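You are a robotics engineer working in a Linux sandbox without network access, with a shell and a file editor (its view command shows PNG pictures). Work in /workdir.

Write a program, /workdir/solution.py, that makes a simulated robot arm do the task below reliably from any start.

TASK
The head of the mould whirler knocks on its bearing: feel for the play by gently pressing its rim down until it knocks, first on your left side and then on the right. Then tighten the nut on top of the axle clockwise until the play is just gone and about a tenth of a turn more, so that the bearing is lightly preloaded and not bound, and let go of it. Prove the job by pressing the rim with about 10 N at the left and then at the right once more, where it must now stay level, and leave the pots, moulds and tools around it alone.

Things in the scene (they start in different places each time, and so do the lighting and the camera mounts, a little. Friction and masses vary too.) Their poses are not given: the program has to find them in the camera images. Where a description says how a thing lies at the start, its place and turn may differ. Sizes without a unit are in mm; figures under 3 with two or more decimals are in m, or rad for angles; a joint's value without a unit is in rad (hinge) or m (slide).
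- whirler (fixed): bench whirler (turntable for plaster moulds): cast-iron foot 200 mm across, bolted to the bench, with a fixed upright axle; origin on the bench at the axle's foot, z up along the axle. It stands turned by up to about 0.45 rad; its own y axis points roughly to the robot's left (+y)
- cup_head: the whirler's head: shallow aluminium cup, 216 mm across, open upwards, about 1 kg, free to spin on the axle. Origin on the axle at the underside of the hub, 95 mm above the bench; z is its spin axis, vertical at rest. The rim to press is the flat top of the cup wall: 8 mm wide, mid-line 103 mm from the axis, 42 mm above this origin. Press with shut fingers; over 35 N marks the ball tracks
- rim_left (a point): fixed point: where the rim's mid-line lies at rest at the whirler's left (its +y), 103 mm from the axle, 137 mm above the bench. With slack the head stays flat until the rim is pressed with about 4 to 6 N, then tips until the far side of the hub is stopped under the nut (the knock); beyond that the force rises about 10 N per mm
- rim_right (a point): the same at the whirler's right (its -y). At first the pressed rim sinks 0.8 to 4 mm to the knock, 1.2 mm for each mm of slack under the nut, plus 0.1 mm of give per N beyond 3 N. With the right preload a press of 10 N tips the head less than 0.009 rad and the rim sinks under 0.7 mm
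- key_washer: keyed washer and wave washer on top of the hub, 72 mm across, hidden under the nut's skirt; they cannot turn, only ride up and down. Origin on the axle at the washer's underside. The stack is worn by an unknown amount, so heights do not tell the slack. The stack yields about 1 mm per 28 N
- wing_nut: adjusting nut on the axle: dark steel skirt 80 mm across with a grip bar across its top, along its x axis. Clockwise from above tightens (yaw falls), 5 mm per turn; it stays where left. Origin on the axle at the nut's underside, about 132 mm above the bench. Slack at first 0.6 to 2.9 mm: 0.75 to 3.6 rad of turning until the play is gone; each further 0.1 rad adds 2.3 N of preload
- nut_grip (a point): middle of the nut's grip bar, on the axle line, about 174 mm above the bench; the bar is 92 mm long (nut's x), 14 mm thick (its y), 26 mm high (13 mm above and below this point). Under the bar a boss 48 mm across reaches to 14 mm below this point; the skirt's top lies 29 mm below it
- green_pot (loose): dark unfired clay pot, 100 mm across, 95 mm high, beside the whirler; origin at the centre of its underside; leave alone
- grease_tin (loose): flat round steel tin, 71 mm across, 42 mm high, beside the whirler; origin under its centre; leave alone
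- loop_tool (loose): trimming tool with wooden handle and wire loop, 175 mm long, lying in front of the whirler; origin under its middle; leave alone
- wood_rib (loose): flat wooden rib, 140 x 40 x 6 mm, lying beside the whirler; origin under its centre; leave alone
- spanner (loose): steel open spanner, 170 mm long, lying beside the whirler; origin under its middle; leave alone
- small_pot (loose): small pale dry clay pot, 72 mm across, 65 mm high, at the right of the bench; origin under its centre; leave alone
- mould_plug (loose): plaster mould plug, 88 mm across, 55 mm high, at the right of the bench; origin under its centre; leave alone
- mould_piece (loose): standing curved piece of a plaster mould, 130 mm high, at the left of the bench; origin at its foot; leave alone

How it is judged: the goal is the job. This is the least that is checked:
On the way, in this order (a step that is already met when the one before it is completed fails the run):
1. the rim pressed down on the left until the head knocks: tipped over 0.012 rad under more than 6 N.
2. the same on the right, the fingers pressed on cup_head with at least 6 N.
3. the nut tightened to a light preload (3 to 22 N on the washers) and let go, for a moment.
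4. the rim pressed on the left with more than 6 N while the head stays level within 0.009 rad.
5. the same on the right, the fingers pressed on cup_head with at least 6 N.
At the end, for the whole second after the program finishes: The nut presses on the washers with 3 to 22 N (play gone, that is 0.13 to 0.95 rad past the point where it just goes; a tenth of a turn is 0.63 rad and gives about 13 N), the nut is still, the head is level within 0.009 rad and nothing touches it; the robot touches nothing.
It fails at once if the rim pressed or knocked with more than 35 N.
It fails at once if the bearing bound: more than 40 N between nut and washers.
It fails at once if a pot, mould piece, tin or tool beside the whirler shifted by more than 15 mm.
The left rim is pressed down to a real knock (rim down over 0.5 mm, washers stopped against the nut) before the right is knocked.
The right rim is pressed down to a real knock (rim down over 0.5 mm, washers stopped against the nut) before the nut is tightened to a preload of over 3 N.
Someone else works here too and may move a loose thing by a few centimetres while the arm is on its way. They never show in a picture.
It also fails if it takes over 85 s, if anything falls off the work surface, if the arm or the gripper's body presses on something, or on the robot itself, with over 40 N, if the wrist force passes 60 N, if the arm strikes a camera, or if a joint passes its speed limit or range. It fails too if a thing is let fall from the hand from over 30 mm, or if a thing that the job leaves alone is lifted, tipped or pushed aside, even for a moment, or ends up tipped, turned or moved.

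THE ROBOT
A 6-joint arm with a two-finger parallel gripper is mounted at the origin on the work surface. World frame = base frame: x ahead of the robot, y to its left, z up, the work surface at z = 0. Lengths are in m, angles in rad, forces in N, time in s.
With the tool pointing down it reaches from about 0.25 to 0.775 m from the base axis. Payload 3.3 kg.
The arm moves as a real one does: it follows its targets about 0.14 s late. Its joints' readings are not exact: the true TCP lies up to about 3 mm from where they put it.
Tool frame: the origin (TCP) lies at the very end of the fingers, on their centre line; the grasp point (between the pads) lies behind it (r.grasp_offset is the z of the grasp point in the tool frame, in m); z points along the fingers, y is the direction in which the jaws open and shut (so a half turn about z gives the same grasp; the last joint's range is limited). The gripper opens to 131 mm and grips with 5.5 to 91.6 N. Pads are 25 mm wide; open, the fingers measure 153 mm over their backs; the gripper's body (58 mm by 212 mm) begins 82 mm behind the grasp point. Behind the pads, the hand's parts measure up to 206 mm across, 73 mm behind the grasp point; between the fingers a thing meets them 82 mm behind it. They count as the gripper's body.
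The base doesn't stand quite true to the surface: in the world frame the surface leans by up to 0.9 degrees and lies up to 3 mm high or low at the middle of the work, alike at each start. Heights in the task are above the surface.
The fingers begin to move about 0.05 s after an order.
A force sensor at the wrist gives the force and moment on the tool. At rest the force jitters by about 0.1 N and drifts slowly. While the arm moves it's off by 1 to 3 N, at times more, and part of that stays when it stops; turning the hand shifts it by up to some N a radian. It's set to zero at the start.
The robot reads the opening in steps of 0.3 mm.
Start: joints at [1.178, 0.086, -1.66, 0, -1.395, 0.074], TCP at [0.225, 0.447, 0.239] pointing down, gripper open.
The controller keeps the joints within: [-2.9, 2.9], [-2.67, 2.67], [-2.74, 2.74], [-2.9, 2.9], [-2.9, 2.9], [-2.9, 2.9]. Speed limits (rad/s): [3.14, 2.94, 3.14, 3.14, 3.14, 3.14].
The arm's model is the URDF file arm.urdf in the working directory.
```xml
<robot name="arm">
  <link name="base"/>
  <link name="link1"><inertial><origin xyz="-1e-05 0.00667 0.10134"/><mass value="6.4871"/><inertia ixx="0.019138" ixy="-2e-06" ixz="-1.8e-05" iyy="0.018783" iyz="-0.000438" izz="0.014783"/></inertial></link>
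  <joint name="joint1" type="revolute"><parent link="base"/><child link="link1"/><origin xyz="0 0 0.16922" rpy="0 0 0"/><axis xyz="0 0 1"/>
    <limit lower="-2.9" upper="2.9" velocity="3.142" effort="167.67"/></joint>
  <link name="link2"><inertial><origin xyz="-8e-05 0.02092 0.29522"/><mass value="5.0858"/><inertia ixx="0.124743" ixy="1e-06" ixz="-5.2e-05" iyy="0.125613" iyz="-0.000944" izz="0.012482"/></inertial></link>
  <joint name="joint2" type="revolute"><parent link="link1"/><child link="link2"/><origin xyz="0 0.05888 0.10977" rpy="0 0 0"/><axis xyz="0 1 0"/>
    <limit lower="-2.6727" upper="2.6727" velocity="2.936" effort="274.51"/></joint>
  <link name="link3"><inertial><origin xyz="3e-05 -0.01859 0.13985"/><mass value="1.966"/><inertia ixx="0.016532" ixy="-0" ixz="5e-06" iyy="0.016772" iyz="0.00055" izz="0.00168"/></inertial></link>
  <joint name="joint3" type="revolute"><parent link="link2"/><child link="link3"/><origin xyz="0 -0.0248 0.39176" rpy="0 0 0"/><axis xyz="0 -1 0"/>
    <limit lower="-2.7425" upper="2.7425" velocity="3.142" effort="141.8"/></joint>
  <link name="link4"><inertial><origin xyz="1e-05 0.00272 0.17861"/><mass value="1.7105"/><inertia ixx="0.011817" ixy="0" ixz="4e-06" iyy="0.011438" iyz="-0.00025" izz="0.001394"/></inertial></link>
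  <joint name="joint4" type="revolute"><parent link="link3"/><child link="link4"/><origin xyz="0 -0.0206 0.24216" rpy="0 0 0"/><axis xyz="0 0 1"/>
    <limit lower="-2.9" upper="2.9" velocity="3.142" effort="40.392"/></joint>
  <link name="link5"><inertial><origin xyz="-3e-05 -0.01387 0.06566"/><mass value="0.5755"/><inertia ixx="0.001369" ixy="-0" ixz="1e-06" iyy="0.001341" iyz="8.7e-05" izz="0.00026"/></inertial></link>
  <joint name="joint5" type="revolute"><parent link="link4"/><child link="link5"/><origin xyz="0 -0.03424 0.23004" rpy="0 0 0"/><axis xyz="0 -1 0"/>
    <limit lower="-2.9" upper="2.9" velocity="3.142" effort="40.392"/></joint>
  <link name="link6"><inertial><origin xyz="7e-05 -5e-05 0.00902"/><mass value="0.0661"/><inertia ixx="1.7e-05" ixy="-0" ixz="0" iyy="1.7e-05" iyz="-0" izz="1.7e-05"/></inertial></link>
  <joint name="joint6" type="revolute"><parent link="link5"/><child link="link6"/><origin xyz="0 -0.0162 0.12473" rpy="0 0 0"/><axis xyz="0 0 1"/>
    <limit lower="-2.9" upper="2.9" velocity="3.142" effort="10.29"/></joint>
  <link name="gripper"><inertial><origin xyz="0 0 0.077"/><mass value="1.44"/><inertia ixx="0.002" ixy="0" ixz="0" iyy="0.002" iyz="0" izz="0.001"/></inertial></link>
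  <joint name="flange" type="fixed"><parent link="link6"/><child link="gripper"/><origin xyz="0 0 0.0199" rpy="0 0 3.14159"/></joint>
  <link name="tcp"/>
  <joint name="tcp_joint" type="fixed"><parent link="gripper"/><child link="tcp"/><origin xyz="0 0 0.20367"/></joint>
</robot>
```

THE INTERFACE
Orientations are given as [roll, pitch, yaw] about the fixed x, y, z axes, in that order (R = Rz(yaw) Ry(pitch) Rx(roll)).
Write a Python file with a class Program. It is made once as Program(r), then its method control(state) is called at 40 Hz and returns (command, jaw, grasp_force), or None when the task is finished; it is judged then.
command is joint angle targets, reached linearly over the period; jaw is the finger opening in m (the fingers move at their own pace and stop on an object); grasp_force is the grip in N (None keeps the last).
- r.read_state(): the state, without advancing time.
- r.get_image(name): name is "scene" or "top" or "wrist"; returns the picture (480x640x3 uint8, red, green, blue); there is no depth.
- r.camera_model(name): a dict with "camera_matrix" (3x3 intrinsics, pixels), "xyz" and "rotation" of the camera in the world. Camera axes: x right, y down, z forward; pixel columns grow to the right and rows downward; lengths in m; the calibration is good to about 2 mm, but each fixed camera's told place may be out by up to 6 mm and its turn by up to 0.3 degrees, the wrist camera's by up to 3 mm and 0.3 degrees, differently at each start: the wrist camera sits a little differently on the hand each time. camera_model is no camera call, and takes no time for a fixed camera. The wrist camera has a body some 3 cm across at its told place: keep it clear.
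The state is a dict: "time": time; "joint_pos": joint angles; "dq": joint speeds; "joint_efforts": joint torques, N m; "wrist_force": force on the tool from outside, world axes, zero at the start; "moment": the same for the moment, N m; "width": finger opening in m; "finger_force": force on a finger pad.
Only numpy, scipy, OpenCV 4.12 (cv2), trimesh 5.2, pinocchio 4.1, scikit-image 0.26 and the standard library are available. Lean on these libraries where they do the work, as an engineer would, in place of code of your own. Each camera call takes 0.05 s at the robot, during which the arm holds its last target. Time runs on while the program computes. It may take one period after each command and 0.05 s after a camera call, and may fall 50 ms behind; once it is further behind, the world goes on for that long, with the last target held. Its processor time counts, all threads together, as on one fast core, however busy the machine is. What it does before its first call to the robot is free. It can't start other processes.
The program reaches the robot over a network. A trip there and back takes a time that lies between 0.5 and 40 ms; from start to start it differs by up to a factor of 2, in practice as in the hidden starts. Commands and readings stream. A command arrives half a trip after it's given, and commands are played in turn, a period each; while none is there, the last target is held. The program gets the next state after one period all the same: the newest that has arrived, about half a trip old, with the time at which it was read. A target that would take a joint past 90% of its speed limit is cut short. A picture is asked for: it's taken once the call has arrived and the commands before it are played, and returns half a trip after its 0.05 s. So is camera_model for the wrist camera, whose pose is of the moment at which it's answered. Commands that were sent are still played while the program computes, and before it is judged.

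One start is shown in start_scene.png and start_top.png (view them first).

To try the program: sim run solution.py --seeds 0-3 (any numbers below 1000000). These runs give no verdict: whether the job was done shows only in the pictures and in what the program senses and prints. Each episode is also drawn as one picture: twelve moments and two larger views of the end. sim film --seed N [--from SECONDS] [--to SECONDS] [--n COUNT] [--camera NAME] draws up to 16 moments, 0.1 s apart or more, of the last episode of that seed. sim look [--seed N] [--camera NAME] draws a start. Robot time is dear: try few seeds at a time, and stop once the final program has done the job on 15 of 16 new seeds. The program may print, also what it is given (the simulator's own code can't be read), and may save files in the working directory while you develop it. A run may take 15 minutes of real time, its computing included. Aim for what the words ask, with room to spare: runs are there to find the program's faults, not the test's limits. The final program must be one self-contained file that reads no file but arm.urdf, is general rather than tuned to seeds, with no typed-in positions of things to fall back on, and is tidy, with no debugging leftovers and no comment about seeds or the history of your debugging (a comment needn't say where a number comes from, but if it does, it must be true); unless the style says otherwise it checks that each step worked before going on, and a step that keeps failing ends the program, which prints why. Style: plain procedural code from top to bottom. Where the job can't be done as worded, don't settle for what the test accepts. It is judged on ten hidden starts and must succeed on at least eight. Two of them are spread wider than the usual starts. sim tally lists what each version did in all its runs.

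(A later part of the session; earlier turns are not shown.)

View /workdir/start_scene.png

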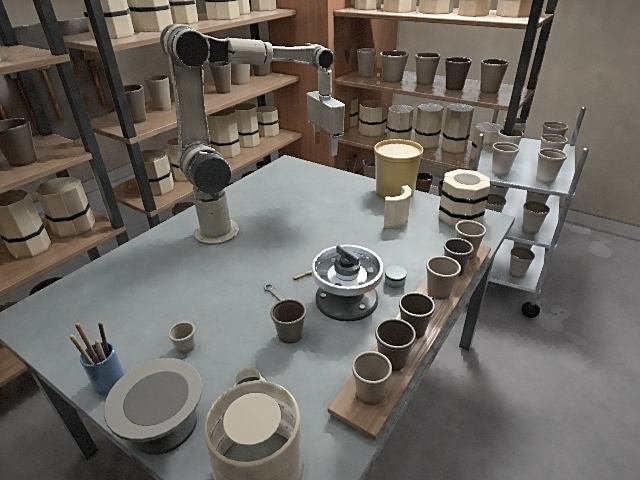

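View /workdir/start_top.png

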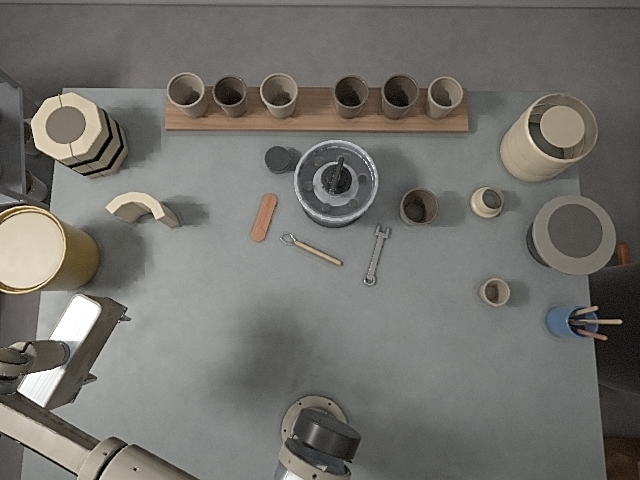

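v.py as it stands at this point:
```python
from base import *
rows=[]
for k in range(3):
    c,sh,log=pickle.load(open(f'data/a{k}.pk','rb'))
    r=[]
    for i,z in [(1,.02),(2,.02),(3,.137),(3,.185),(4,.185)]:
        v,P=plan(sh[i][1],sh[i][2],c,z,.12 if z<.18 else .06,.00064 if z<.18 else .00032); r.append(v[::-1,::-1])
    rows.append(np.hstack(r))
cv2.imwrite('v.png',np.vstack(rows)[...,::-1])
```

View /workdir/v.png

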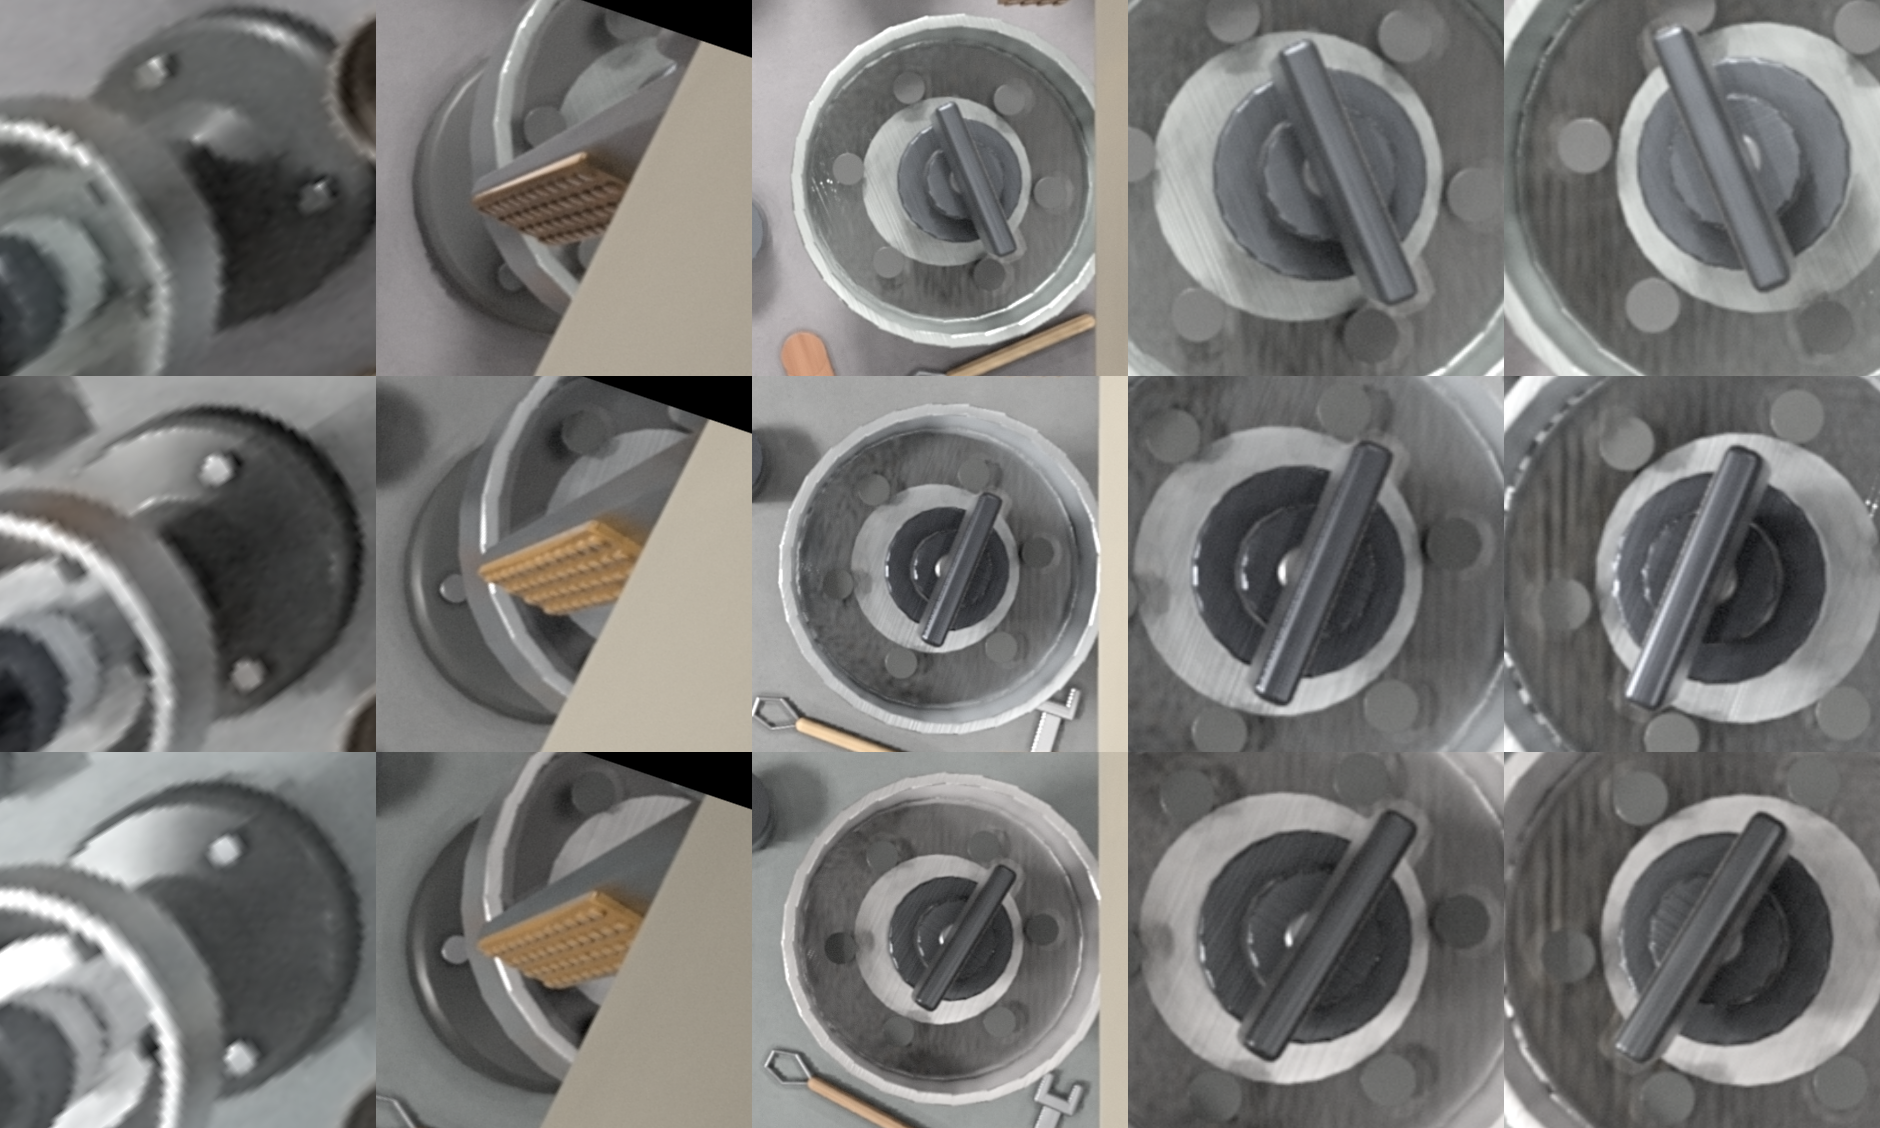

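```bash
cd /workdir; cat > head.py <<'E'
"""Take the play out of the mould whirler's bearing and prove it."""
from types import SimpleNamespace

import cv2
import numpy as np
import pinocchio as pin
from scipy import ndimage, optimize
from scipy.spatial.transform import Rotation

DT = 0.025

# The whirler (m, N, rad).
RIM_Z, RIM_R, RIM_WIDTH = 0.137, 0.103, 0.008
BAR_Z, BAR_TOP, BAR_LENGTH, BAR_WIDTH = 0.174, 0.187, 0.092, 0.014
BOLT_Z, BOLT_R = 0.022, 0.076       # three bolts in the foot, one on its x axis

MODEL = pin.buildModelFromUrdf("arm.urdf")
DATA = MODEL.createData()
TCP = MODEL.getFrameId("tcp")


class Failed(Exception):
    """A step did not work; the message says why."""


# ---------------------------------------------------------------- vision

def heading(angle):
    return np.stack([np.cos(angle), np.sin(angle)], axis=-1)


def brightness(view, xy, z):
    """Log brightness that a view shows at a grid of points xy in the plane at height z."""
    points = np.dstack([xy, np.full(xy.shape[:2], z)])
    rays = (points - view.xyz) @ view.rotation @ view.matrix.T
    pixels = (rays[..., :2] / rays[..., 2:]).astype(np.float32)
    return cv2.remap(view.image, pixels, None, cv2.INTER_LINEAR, borderMode=cv2.BORDER_REPLICATE)


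def square_grid(centre, half, step):
    side = np.arange(-half, half + step / 2, step)
    return centre + np.dstack(np.meshgrid(side, side, indexing="ij"))


def find_rim(view, near, reach, step):
    """Centre of the thin bright ring of the rim within `reach` of `near`, and its contrast."""
    grid = square_grid(near, reach + RIM_R + 2 * RIM_WIDTH, step)
    plan = brightness(view, grid, RIM_Z)
    edge = round((RIM_R + 2 * RIM_WIDTH) / step)
    size = len(plan) - 2 * edge
    votes = []
    for way in heading(np.linspace(0, 2 * np.pi, 60, endpoint=False)):
        shifted = []
        for radius in (RIM_R - RIM_WIDTH, RIM_R, RIM_R + RIM_WIDTH):
            row, col = edge + np.round(radius * way / step).astype(int)
            shifted.append(plan[row:row + size, col:col + size])
        inside, rim, outside = shifted
        votes.append(np.clip(rim - np.maximum(inside, outside), -0.2, 0.2))
    score = ndimage.gaussian_filter(np.mean(votes, axis=0), 1.0)
    row, col = np.unravel_index(score.argmax(), score.shape)
    return grid[edge + row, edge + col], score.max()


def find_bar(view, axle):
    """Direction of the grip bar (modulo pi), and how far it stands out from other directions."""
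    angles = np.radians(np.arange(0, 180, 1.0))
    along, across = np.meshgrid(np.linspace(-0.45, 0.45, 60) * BAR_LENGTH,
                                np.linspace(-1.2, 1.2, 60) * BAR_WIDTH, indexing="ij")
    score = []
    for angle in angles:
        xy = axle + along[..., None] * heading(angle) + across[..., None] * heading(angle + np.pi / 2)
        slope = np.clip(np.diff(brightness(view, xy, BAR_TOP), axis=1), -0.1, 0.1)
        score.append(np.sum(slope.mean(axis=0) ** 2))
    score = ndimage.gaussian_filter1d(score, 1.5, mode="wrap")
    return angles[score.argmax()], score.max() / np.median(score)


def find_foot_turn(view, axle):
    """The whirler's turn about its axle from the bright bolt heads in its foot, and their contrast."""
    centre, _ = find_rim(view, axle, 0.04, 0.001)       # cancels this camera's mounting error
    turns = np.radians(np.arange(-40, 41, 1.0))
    radii = BOLT_R + np.linspace(-0.008, 0.008, 9)
    around = heading(np.linspace(0, 2 * np.pi, 12, endpoint=False))
    to_camera = (view.xyz[:2] - centre) / np.linalg.norm(view.xyz[:2] - centre)
    score = np.zeros(len(turns))
    for bolt in np.radians([0, 120, 240]):
        if heading(bolt) @ to_camera < 0:               # hidden behind the head
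            continue
        spots = (centre + radii[:, None, None] * heading(turns + bolt)).reshape(-1, 1, 2)
        head = brightness(view, spots + 0.004 * around, BOLT_Z).mean(axis=1)
        foot = np.percentile(brightness(view, spots + 0.015 * around, BOLT_Z), 80, axis=1)
        score += np.clip(head - foot, 0, 0.5).reshape(len(radii), -1).max(axis=0)
    score = ndimage.gaussian_filter1d(score, 2.0)
    return turns[score.argmax()], score.max()


def make_view(picture, camera):
    grey = cv2.cvtColor(picture, cv2.COLOR_RGB2GRAY).astype(np.float32)
    return SimpleNamespace(image=np.log(grey + 10), matrix=camera["camera_matrix"], xyz=camera["xyz"],
                           rotation=Rotation.from_euler("xyz", camera["rotation"]).as_matrix())
E
cat > v.py <<'E'
from head import *
import pickle,time
np.set_printoptions(precision=4,suppress=True)
for k in range(3):
    c,sh,log=pickle.load(open(f'data/a{k}.pk','rb'))
    V=[make_view(s[1],s[2]) for s in sh]
    t=time.time();c,s=find_rim(V[0],np.array([.45,0]),.45,.002);print(c,s,time.time()-t)
    print(find_rim(V[1],c,.04,.001),find_foot_turn(V[1],c))
    for v in V[3:5]:
        t=time.time();a=find_rim(v,c,.025,.0005);print(a,find_bar(v,a[0]),time.time()-t)
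E
python v.py
```

```text
[0.565 0.043] 0.16046615 0.18733787536621094
(array([0.579, 0.029]), np.float32(0.08588527)) (np.float64(0.2617993877991494), np.float64(0.4295789930902262))
(array([0.5715, 0.0325]), np.float32(0.14254604)) (np.float64(0.4014257279586958), np.float32(45.80997)) 0.11032938957214355
(array([0.574 , 0.0335]), np.float32(0.17989123)) (np.float64(0.4014257279586958), np.float32(54.30049)) 0.10004067420959473
[ 0.607 -0.039] 0.16053204 0.11293482780456543
(array([ 0.601, -0.036]), np.float32(0.16543262)) (np.float64(-0.3839724354387525), np.float64(0.8274770062405404))
(array([ 0.6025, -0.0405]), np.float32(0.1291377)) (np.float64(2.7401669256310974), np.float32(29.761894)) 0.11516404151916504
(array([ 0.601 , -0.0415]), np.float32(0.17493458)) (np.float64(2.7401669256310974), np.float32(28.085405)) 0.10762453079223633
[ 0.587 -0.083] 0.16634758 0.11066174507141113
(array([ 0.579, -0.076]), np.float32(0.16862719)) (np.float64(-0.47123889803846897), np.float64(0.9477169547546581))
(array([ 0.585 , -0.0855]), np.float32(0.14893714)) (np.float64(2.5830872929516078), np.float32(30.086548)) 0.10577058792114258
(array([ 0.586 , -0.0855]), np.float32(0.18656412)) (np.float64(2.5830872929516078), np.float32(26.747253)) 0.1181790828704834
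```

```bash
cd /workdir; cat > v.py <<'E'
import head
from head import *
import pickle,time
for z in [.02,.024,.027,.03,.033]:
  head.BOLT_Z=z;o=[]
  for k in range(3):
    c,sh,log=pickle.load(open(f'data/a{k}.pk','rb'))
    o+=find_foot_turn(make_view(*sh[1][1:3]),c[:2])
  print(z,np.round(o,2))
E
python v.py
cat > mid.py <<'E'


# ---------------------------------------------------------------- motion

def tool_pose(q):
    pin.framesForwardKinematics(MODEL, DATA, np.asarray(q, float))
    return DATA.oMf[TCP].copy()


def solve_joints(position, yaw, q):
    """Joint angles near q that put the TCP at `position`, pointing down and turned by `yaw`."""
    rotation = Rotation.from_euler("xyz", [np.pi, 0, yaw]).as_matrix()
    for _ in range(20):
        pose = tool_pose(q)
        error = np.r_[position - pose.translation, pin.log3(rotation @ pose.rotation.T)]
        if np.abs(error).max() < 1e-7:
            return q
        jacobian = pin.computeFrameJacobian(MODEL, DATA, q, TCP, pin.LOCAL_WORLD_ALIGNED)
        q = q + np.linalg.solve(jacobian, error)
    raise Failed(f"the arm cannot reach {np.round(position, 3)}")


def tick(arm):
    """Send the arm's present target for one period."""
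    arm.q = solve_joints(arm.position, arm.yaw, arm.q)
    yield arm.q, arm.jaw, arm.grip


def wait(arm, seconds):
    """Hold the target; return the mean wrist force and moment meanwhile."""
    wrenches = []
    for _ in range(round(seconds / DT)):
        yield from tick(arm)
        wrenches.append(np.r_[arm.state["wrist_force"], arm.state["moment"]])
    return np.mean(wrenches, axis=0)


def move(arm, xy, z, yaw=None, speed=0.25):
    """Go smoothly along a straight line at a mean `speed`."""
    start, shift = arm.position, np.r_[xy, z] - arm.position
    start_yaw, turn = arm.yaw, 0.0 if yaw is None else yaw - arm.yaw
    steps = int(max(0.3 + np.linalg.norm(shift) / speed, 0.3 + abs(turn) / 1.5) / DT)
    for phase in np.linspace(0, 1, steps + 1)[1:]:
        share = (1 - np.cos(np.pi * phase)) / 2
        arm.position, arm.yaw = start + share * shift, start_yaw + share * turn
        yield from tick(arm)


def look(arm, name):
    return make_view(arm.robot.get_image(name), arm.robot.camera_model(name))
E
cat > exp.py <<'E'

import pickle,os
def press(arm,xy,yaw,F):
    arm.jaw=0
    yield from move(arm,xy,0.21,yaw)
    yield from move(arm,xy,RIM_Z+0.012,speed=.12)
    yield from wait(arm,.3)
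    z=yield from wait(arm,.25)
    arm.tag+=1
    while arm.state['wrist_force'][2]-z[2]<F and arm.position[2]>RIM_Z-.015:
        arm.position=arm.position-[0,0,.002*DT]
        yield from tick(arm)
    yield from wait(arm,.5)
    for i in range(100):
        arm.position=arm.position+[0,0,.002*DT]
        yield from tick(arm)
    arm.tag+=1
    yield from move(arm,xy,0.21)
def job(arm):
    c,s=find_rim(look(arm,'top'),np.array([.45,0]),.45,.002)
    sc=look(arm,'scene')
    turn,s2=find_foot_turn(sc,c); print(c,s,turn,s2)
    res=[]
    for yaw in (np.pi/2,-np.pi/2):
        yield from move(arm,c,.29,yaw)
        yield from wait(arm,.4)
        v=look(arm,'wrist'); a,s=find_rim(v,c,.025,.0005); b=find_bar(v,a); print(a,s,b); res.append(a)
    c=np.mean(res,0); bar=b[0]
    for side in (1,-1):
        yield from press(arm,c+side*RIM_R*heading(turn+np.pi/2),turn-np.pi/2,14)
    yaw=bar+np.pi*np.floor((arm.q[0]+2.8-bar)/np.pi)
    arm.jaw=.05
    yield from move(arm,c,.21,yaw)
    yield from move(arm,c,.167,speed=.08)
    yield from wait(arm,.5)
    arm.tag+=1
    arm.jaw=0;arm.grip=20
    yield from wait(arm,1.2)
    z=yield from wait(arm,.2)
    for i in range(int(4.3/.4/DT)):
        arm.yaw-=.4*DT
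        f=arm.state['wrist_force']-arm.z0 if hasattr(arm,'z0') else 0
        arm.position=arm.position-[0,0,.4*DT*.005/2/np.pi]
        yield from tick(arm)
        if arm.q[5]>2.8 or abs(arm.state['moment'][2]-z[5])>.35 or np.linalg.norm(arm.state['wrist_force'])>30: break
    yield from wait(arm,.5)
    arm.jaw=.05
    yield from wait(arm,1)
    arm.tag+=1
    yield from move(arm,c,.21)
    for side in (1,-1):
        yield from press(arm,c+side*RIM_R*heading(turn+np.pi/2),turn-np.pi/2,14)
    pickle.dump(arm.log,open('data/b%d.pk'%round(c[0]*1000),'wb'))
class Program:
    def __init__(s,r):
        q=r.read_state()['joint_pos'];p=tool_pose(q)
        s.arm=SimpleNamespace(robot=r,q=q,position=p.translation,yaw=np.arctan2(p.rotation[1,0],p.rotation[0,0]),jaw=.13,grip=20,log=[],tag=0)
        s.g=job(s.arm)
    def control(s,st):
        a=s.arm;a.state=st;a.log.append((st,a.position.copy(),a.yaw,a.tag))
        return next(s.g,None)
E
sed -i 's/BOLT_Z, BOLT_R = 0.022/BOLT_Z, BOLT_R = 0.028/' head.py
cat head.py mid.py exp.py > p2.py; sim run p2.py --seeds 0-1
cat > pl.py <<'E'
import numpy as np,cv2
def plot(series,title,W=620,H=420):
    im=np.full((H,W,3),255,np.uint8)
    X=np.concatenate([s[0] for s in series]);Y=np.concatenate([s[1] for s in series])
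    x0,x1,y0,y1=X.min(),X.max()+1e-9,Y.min(),Y.max()+1e-9
    fx=lambda x:(50+(x-x0)/(x1-x0)*(W-60));fy=lambda y:(H-25-(y-y0)/(y1-y0)*(H-50))
    def ticks(a,b):
        s=10**np.floor(np.log10((b-a)/6)); s*=min(k for k in(1,2,5,10) if (b-a)/(s*k)<=12); return np.arange(np.ceil(a/s)*s,b,s)
    for t in ticks(x0,x1): cv2.line(im,(int(fx(t)),20),(int(fx(t)),H-25),(225,)*3);cv2.putText(im,'%.4g'%round(t,6),(int(fx(t))-12,H-8),0,.38,(0,0,0))
    for t in ticks(y0,y1): cv2.line(im,(50,int(fy(t))),(W,int(fy(t))),(225,)*3);cv2.putText(im,'%.4g'%round(t,6),(2,int(fy(t))),0,.38,(0,0,0))
    for s,c in zip(series,[(0,0,220),(0,150,0),(220,0,0),(0,0,0),(200,0,200),(0,160,200)]*5):
        cv2.polylines(im,[np.int32(np.c_[fx(s[0]),fy(s[1])])],False,c,1,cv2.LINE_AA)
    cv2.putText(im,title,(60,14),0,.5,(0,0,0));return im
def save(ims,n=3):
    while len(ims)%n: ims.append(ims[0]*0+255)
    cv2.imwrite('v.png',np.vstack([np.hstack(ims[i:i+n]) for i in range(0,len(ims),n)]))
E
cat > v.py <<'E'
from p2 import *
from pl import *
import glob
ims=[]
for f in sorted(glob.glob('data/b*.pk')):
    L=pickle.load(open(f,'rb'));g=lambda k:np.array([l[0][k] for l in L])
    t,F,M,q=g('time'),g('wrist_force'),g('moment'),g('joint_pos');tag=np.array([l[3] for l in L]);P=np.array([tool_pose(x).translation for x in q]);C=np.array([l[1] for l in L])
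    ims.append(plot([(P[tag==k,2]*1e3,F[tag==k,2]) for k in(1,3,7,9)],f+' Fz vs z'))
    m=tag==5
    ims.append(plot([(t[m],F[m,i]) for i in range(3)],'F turn'))
    ims.append(plot([(q[m,5],M[m,2])],'Mz'))
save(ims)
E
python v.py
```

View /workdir/v.png

```text
0.02 [ 0.24  0.44 -0.4   0.64 -0.49  0.87]
0.024 [ 0.33  0.44 -0.38  0.92 -0.47  0.98]
0.027 [ 0.35  0.73 -0.38  0.91 -0.47  0.93]
0.03 [ 0.35  0.79 -0.38  0.73 -0.45  0.76]
0.033 [ 0.37  0.64 -0.3   0.5  -0.35  0.49]
seed 0: ran (77.78 s, 0.23 s of it while the program computed)
  peaks (forces smoothed over 0.04 s; joint_speed as a share of its limit): {'wrist_N': 16.89, 'joint_speed': 0.66}
  printed:
    [ 0.587 -0.083] 0.16634758 -0.4537856055185257 0.8866652017951226
    [ 0.5855 -0.085 ] 0.1530006 (np.float64(2.5830872929516078), np.float32(31.854671))
    [ 0.587  -0.0855] 0.18780492 (np.float64(2.5830872929516078), np.float32(26.153004))
seed 1: ran (82.21 s, 0.26 s of it while the program computed)
  peaks (forces smoothed over 0.04 s; joint_speed as a share of its limit): {'wrist_N': 17.43, 'joint_speed': 0.66}
  printed:
    [0.565 0.043] 0.16046615 0.3490658503988659 0.7830088292304875
    [0.5715 0.0325] 0.1387679 (np.float64(0.4014257279586958), np.float32(40.447624))
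    [0.574  0.0335] 0.17982398 (np.float64(0.4014257279586958), np.float32(52.28353))
seed 0 drawn, picture: /workdir/pics/film_6_0.png
seed 1 drawn, picture: /workdir/pics/film_6_1.png
2 run
```

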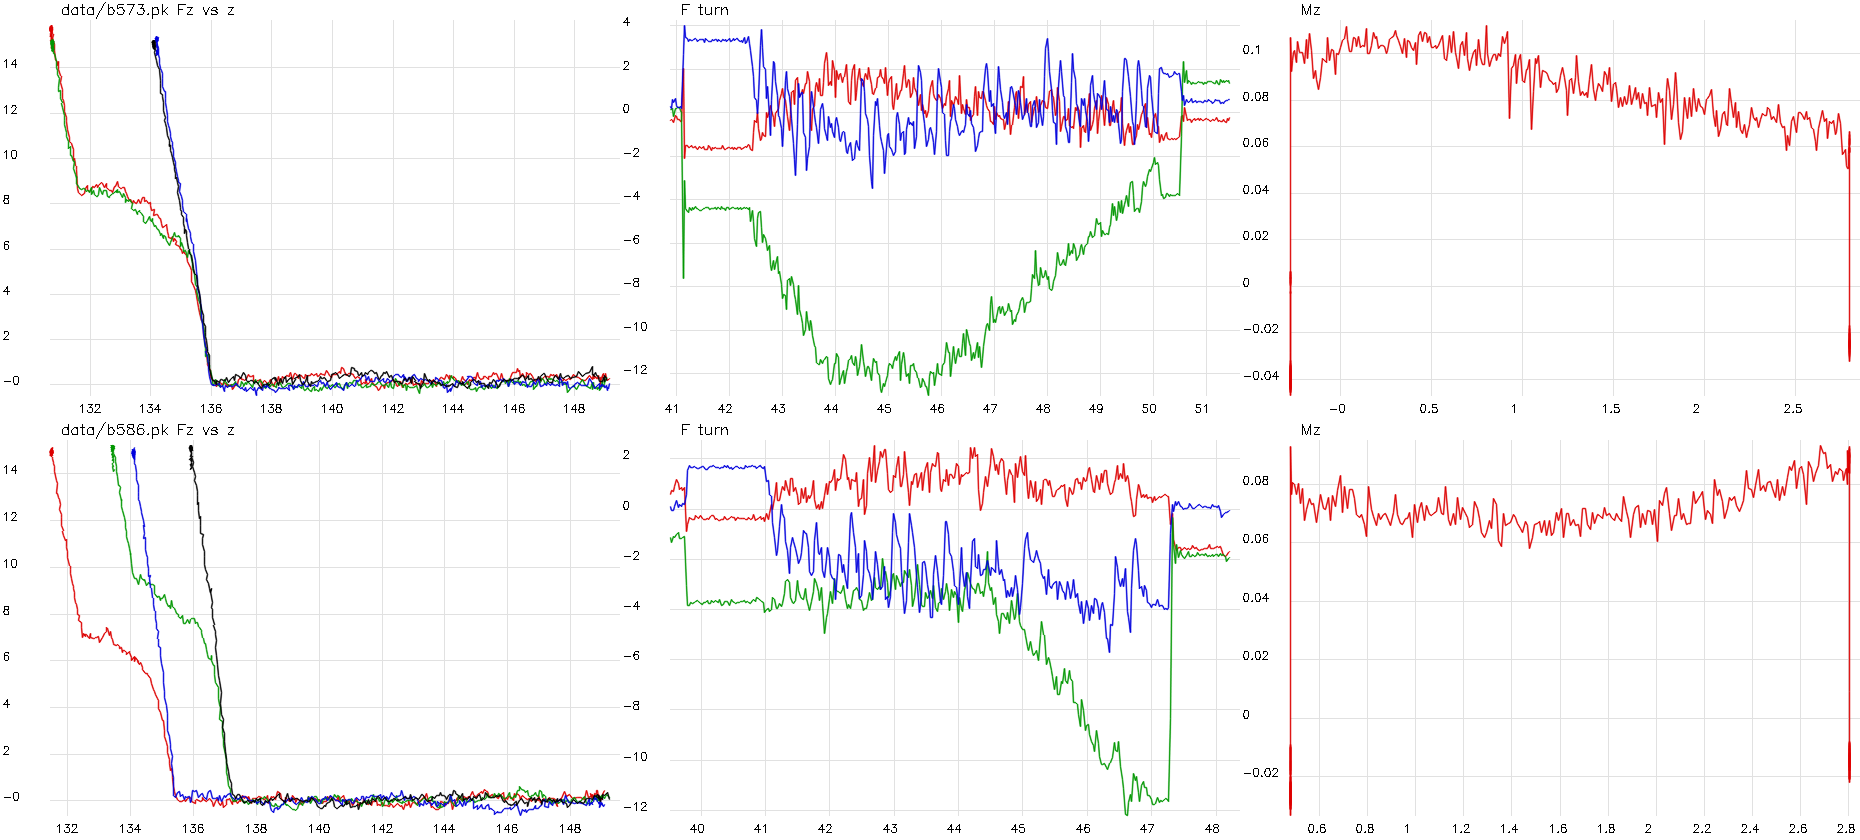

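```bash
cd /workdir; cat > v.py <<'E'
from p2 import *
from pl import *
import glob
ims=[]
for f in sorted(glob.glob('data/b*.pk')):
    L=pickle.load(open(f,'rb'));g=lambda k:np.array([l[0][k] for l in L])
    t,F,M,q=g('time'),g('wrist_force'),g('moment'),g('joint_pos');tag=np.array([l[3] for l in L]);P=np.array([tool_pose(x).translation for x in q]);C=np.array([l[1] for l in L])
    ms=[(tag==k)&(P[:,2]<.138) for k in (1,3,7,9)]
    ims.append(plot([(P[m,2]*1e3,F[m,2]) for m in ms],f+' Fz vs z'))
    m=ms[0]
    ims.append(plot([(t[m],F[m,i]) for i in range(3)]+[(t[m],P[m,2]*1e3-130),(t[m],C[m,2]*1e3-130)],'F t'))
    ims.append(plot([(P[m,2]*1e3,F[m,1]) for m in ms],f+' Fy vs z'))
    m=tag==5;print(q[m,5][[0,-1]],g('width')[m][::10],g('finger_force')[m][::10])
save(ims)
E
python v.py
```

View /workdir/v.png

View /workdir/pics/film_6_1.png

```text
[-0.27940514  2.80057925] [0.049956 0.0138   0.0138   0.0138   0.0138   0.0138   0.0138   0.0138
 0.0138   0.0138   0.0138   0.0138   0.0138   0.0138   0.0138   0.0138
 0.0138   0.0138   0.0138   0.0138   0.0138   0.0138   0.0138   0.0138
 0.0138   0.0138   0.0138   0.0138   0.0138   0.0138   0.0138   0.0138
 0.0138   0.0138   0.0138   0.0138   0.0138   0.0138   0.0138   0.030084
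 0.049956 0.049956 0.049956] [ 0.         19.98329312 19.99397904 19.99405861 19.99419808 19.99415785
 19.99675423 19.99792814 19.99867469 20.00078917 20.00283837 20.00537351
 20.00863999 20.01123637 20.01277015 20.0144881  20.01301199 20.01239508
 20.01579523 20.01546621 20.00721037 20.00472039 20.00437975 20.00094205
 20.00188261 19.99863625 19.99526918 19.99143809 19.99071836 19.98968124
 19.98785019 19.98971522 19.99236524 19.99154538 19.99294102 19.9952656
 19.9982661  20.00199795 20.00294834  0.          0.          0.
  0.        ]
[0.47656742 2.80652521] [0.049956 0.0138   0.0138   0.0138   0.0138   0.0138   0.014076 0.014076
 0.014076 0.014076 0.014076 0.014076 0.0138   0.0138   0.0138   0.0138
 0.0138   0.0138   0.0138   0.0138   0.0138   0.0138   0.0138   0.0138
 0.0138   0.0138   0.0138   0.0138   0.0138   0.0138   0.0138   0.0138
 0.048024 0.049956 0.049956] [ 0.         19.98550683 19.97299969 19.97297645 19.97289777 19.97294247
 19.97310162 19.97095942 19.96908009 19.97134835 19.97062415 19.96652395
 19.96665001 19.97296035 19.97923672 19.98202533 19.97693181 19.97779816
 19.97671008 19.98017102 19.97936189 19.98066992 19.98405665 19.98818457
 19.99270767 19.99760807 20.00193715 20.00522822 20.01214027 20.01550466
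 20.01434326 20.01464903  0.          0.          0.        ]
```

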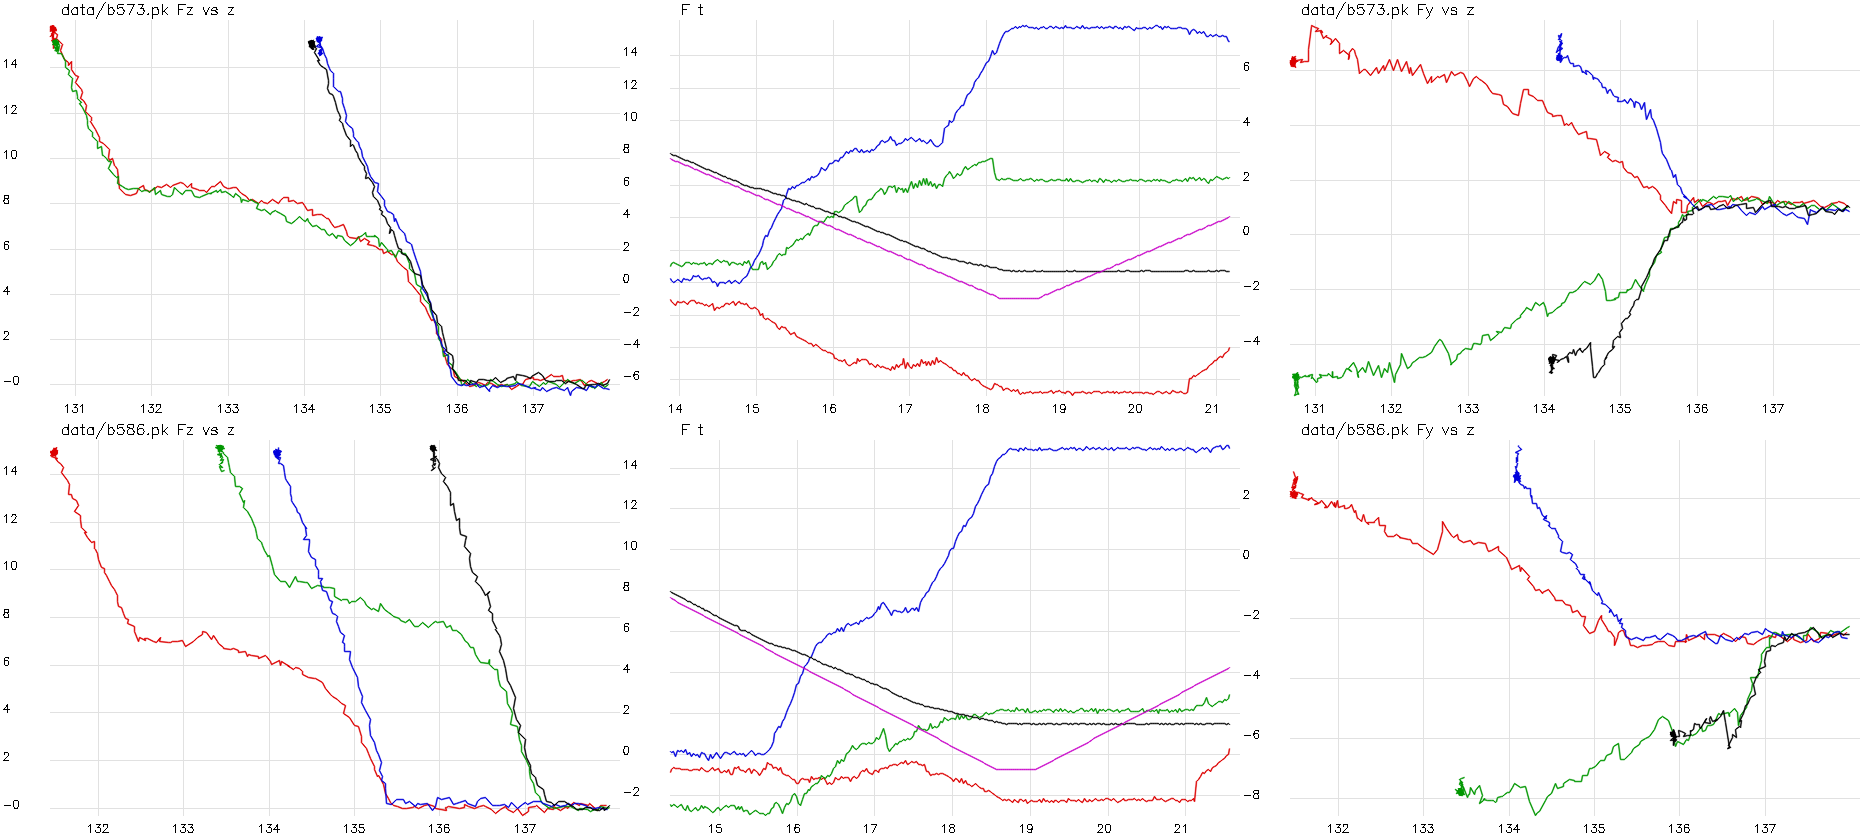

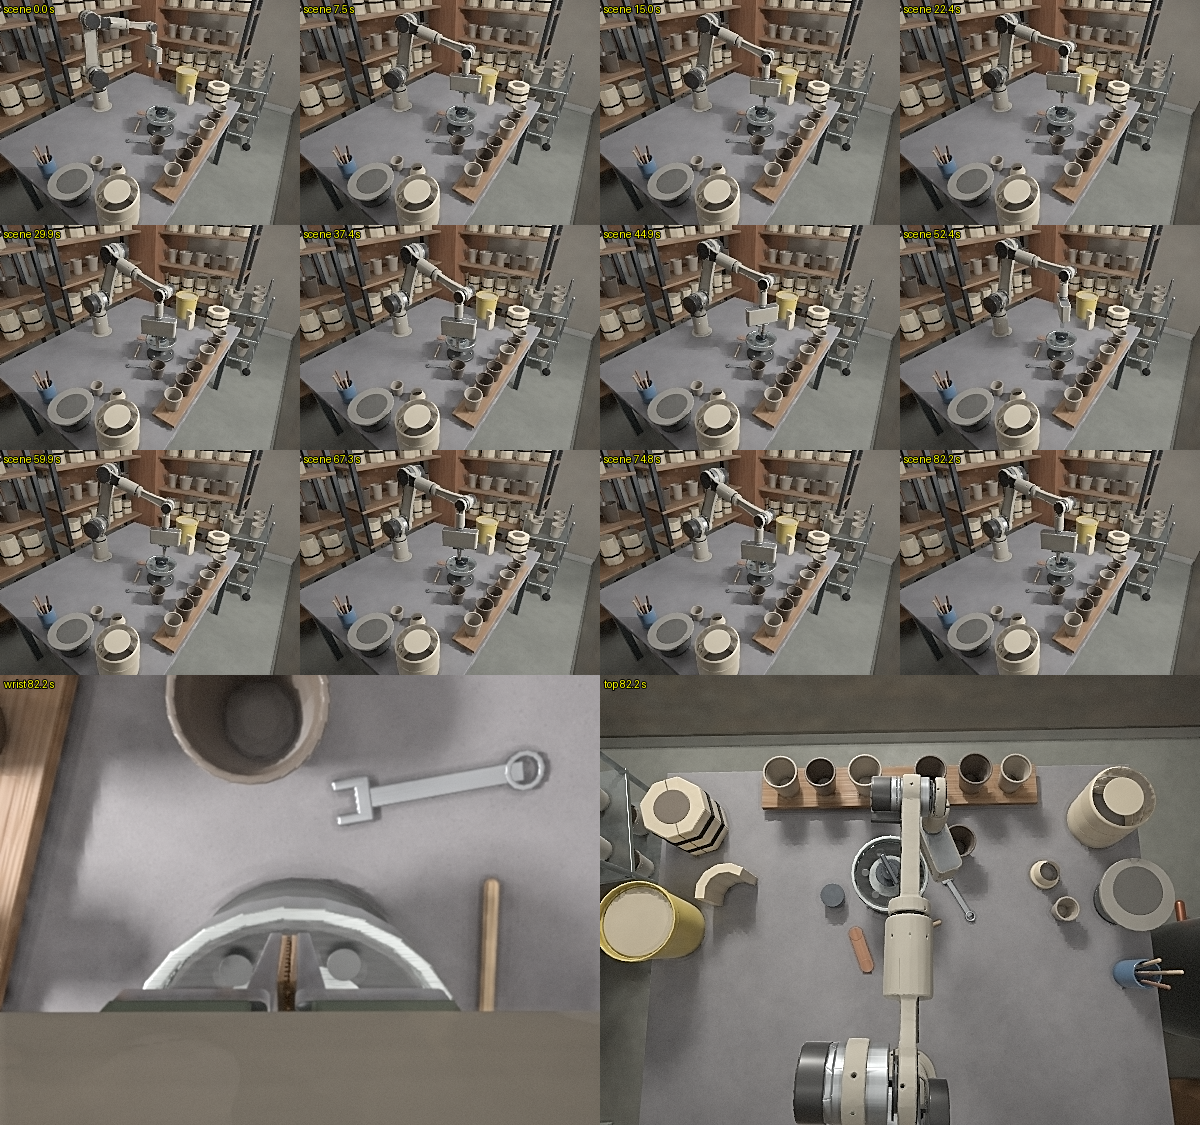

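```bash
cd /workdir; python - <<'E'
s=open('exp.py').read()
cls=s[s.index('class Program'):]
new='''
import pickle,os
def press(arm,xy,yaw,F,top):
    arm.jaw=0
    yield from move(arm,xy,0.205,yaw,speed=.35)
    yield from move(arm,xy,top+0.002,speed=.15)
    yield from wait(arm,.2)
    z=yield from wait(arm,.15)
    arm.tag+=1; got=None
    while arm.state['wrist_force'][2]-z[2]<F and arm.position[2]>RIM_Z-.015:
        arm.position=arm.position-[0,0,.003*DT]
        if got is None and arm.state['wrist_force'][2]-z[2]>2: got=tool_pose(arm.state['joint_pos']).translation[2]
        yield from tick(arm)
    yield from wait(arm,.25)
    sink=got-tool_pose(arm.state['joint_pos']).translation[2]
    arm.tag+=1
    yield from move(arm,xy,0.205,speed=.3)
    return got,sink
def twist(arm,c,bar,ang):
    yaw=bar+np.pi*np.floor((arm.q[0]+2.8-bar)/np.pi)
    if yaw-np.pi-ang>arm.q[0]-2.7 and abs(yaw-np.pi-arm.yaw)<abs(yaw-arm.yaw): yaw-=np.pi
    ang=min(ang,yaw-(arm.q[0]-2.75))
    arm.jaw=.04
    yield from move(arm,c,.205,yaw,speed=.35)
    yield from move(arm,c,.167,speed=.12)
    z=yield from wait(arm,.2)
    arm.tag+=1
    arm.jaw=0;arm.grip=20
    yield from wait(arm,.5)
    n=int(ang/.6/DT)
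    for i in range(n):
        arm.yaw-=ang/n
        f=arm.state['wrist_force']-z[:3]
        arm.position=arm.position-[0,0,ang/n*.005/2/np.pi]+np.clip(f*.0005,-.005,.005)*DT
        yield from tick(arm)
    yield from wait(arm,.3)
    arm.jaw=.04
    yield from wait(arm,.3)
    arm.tag+=1
    yield from move(arm,arm.position[:2],.205)
    return ang
def job(arm):
    c,s=find_rim(look(arm,'top'),np.array([.45,0]),.45,.002)
    turn,s2=find_foot_turn(look(arm,'scene'),c); print(c,s,turn,s2)
    res=[]
    for yaw in (np.pi/2,-np.pi/2):
        yield from move(arm,c,.29,yaw)
        yield from wait(arm,.3)
        v=look(arm,'wrist'); a,s=find_rim(v,c,.025,.0005); b=find_bar(v,a); print(a,s,b); res.append(a)
    c=np.mean(res,0); bar=b[0]
    xy=c+RIM_R*heading(turn+np.pi/2)
    top,sink=yield from press(arm,xy,turn-np.pi/2,16,.142)
    est=(sink-.0016)/1.38/.005*2*np.pi; print(top,sink,est)
    done=0;angs=[0]
    for goal in (est-.7,est-.2,est+.3,est+.7,est+1.1):
        if goal-done<.2: continue
        done+=yield from twist(arm,c,bar-done,goal-done)
        angs.append(done)
        print(done,(yield from press(arm,xy,turn-np.pi/2+(np.pi if arm.yaw>turn else 0),16,top)))
        pickle.dump((arm.log,angs,turn),open('data/c%d.pk'%round(c[0]*1000),'wb'))
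'''
open('exp2.py','w').write(new+cls)
E
cat head.py mid.py exp2.py > p3.py; sim run p3.py --seeds 0-2
cat > v.py <<'E'
from p2 import *
from pl import *
import glob
ims=[]
for f in sorted(glob.glob('data/c*.pk')):
    L,angs,turn=pickle.load(open(f,'rb'));g=lambda k:np.array([l[0][k] for l in L])
    t,F,M,q=g('time'),g('wrist_force'),g('moment'),g('joint_pos');tag=np.array([l[3] for l in L]);P=np.array([tool_pose(x).translation for x in q]);C=np.array([l[1] for l in L])
    ms=[(tag==1+4*k)&(P[:,2]<.138) for k in range(len(angs))]
    ims.append(plot([(P[m,2]*1e3,F[m,2]-F[m,2][0]) for m in ms],f+str(np.round(angs,2))))
    ms=[(tag==3+4*k) for k in range(len(angs)-1)]
    ims.append(plot([(q[m,5]-q[m,5][0]+a,M[m,2]-M[m,2][0]) for m,a in zip(ms,angs)],'Mz'))
    ims.append(plot([(np.concatenate([q[m,5]-q[m,5][0]+a for m,a in zip(ms,angs)]),np.concatenate([F[m,i]-F[m,i][0] for m in ms])) for i in range(3)],'F'))
save(ims)
E
python v.py
```

View /workdir/v.png

```text
seed 0: ran (62.52 s, 0.24 s of it while the program computed)
  peaks (forces smoothed over 0.04 s; joint_speed as a share of its limit): {'wrist_N': 18.88, 'joint_speed': 0.68}
  printed:
    [ 0.587 -0.083] 0.16634758 -0.4537856055185257 0.8866652017951226
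    [ 0.5855 -0.085 ] 0.15428974 (np.float64(2.5830872929516078), np.float32(30.204273))
    [ 0.5865 -0.0855] 0.18699604 (np.float64(2.5830872929516078), np.float32(25.91867))
    0.1352114049102376 0.003944115555565508 2.134567016965263
    1.4345670169652631 (np.float64(0.13521380031954847), np.float64(0.0024094989132108224))
    1.9345670169652631 (np.float64(0.13523596894786524), np.float64(0.0019028059144800546))
    2.434567016965263 (np.float64(0.13522239851280488), np.float64(0.001396571038791039))
    2.834567016965263 (np.float64(0.13520624210483226), np.float64(0.0010195710651374201))
    3.234567016965263 (np.float64(0.13509660041750177), np.float64(0.0006845981136763268))
seed 1: ran (63.34 s, 0.21 s of it while the program computed)
  peaks (forces smoothed over 0.04 s; joint_speed as a share of its limit): {'wrist_N': 19.57, 'joint_speed': 0.67}
  printed:
    [0.565 0.043] 0.16046615 0.3490658503988659 0.7830088292304875
    [0.5715 0.0325] 0.13926932 (np.float64(0.4014257279586958), np.float32(41.315117))
    [0.5745 0.0335] 0.17982723 (np.float64(0.4014257279586958), np.float32(53.21535))
    0.1357479469751591 0.005237490788356336 3.3123229965799457
    2.6123229965799455 (np.float64(0.13575563643181007), np.float64(0.0023154753354519275))
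    3.1123229965799455 (np.float64(0.1357998945925475), np.float64(0.001908738492270523))
    3.6123229965799455 (np.float64(0.13578350275639814), np.float64(0.0014122202801644668))
    4.012322996579946 (np.float64(0.13577987110833462), np.float64(0.0009616001164475529))
    4.412322996579945 (np.float64(0.13569656443657022), np.float64(0.0007098821309492742))
seed 2: ran (62.48 s, 0.23 s of it while the program computed)
  peaks (forces smoothed over 0.04 s; joint_speed as a share of its limit): {'wrist_N': 18.69, 'joint_speed': 0.68}
  printed:
    [ 0.607 -0.039] 0.16053204 -0.3839724354387525 0.8764789848624337
    [ 0.603  -0.0405] 0.12688567 (np.float64(2.7401669256310974), np.float32(27.261177))
    [ 0.601 -0.041] 0.17446999 (np.float64(2.7401669256310974), np.float32(29.561043))
    0.13496438008247952 0.003904852123984448 2.0988134783537316
    1.3988134783537316 (np.float64(0.1349545654806306), np.float64(0.002402162331762464))
    1.8988134783537316 (np.float64(0.1349430070510732), np.float64(0.0019385683898020534))
    2.3988134783537314 (np.float64(0.13497123562620314), np.float64(0.0014121037534669811))
    2.7988134783537317 (np.float64(0.13495187678657097), np.float64(0.001052575288549934))
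    3.1988134783537316 (np.float64(0.13486924121297117), np.float64(0.00071342177567843))
seed 0 drawn, picture: /workdir/pics/film_9_0.png
seed 1 drawn, picture: /workdir/pics/film_9_1.png
seed 2 drawn, picture: /workdir/pics/film_9_2.png
3 run
```

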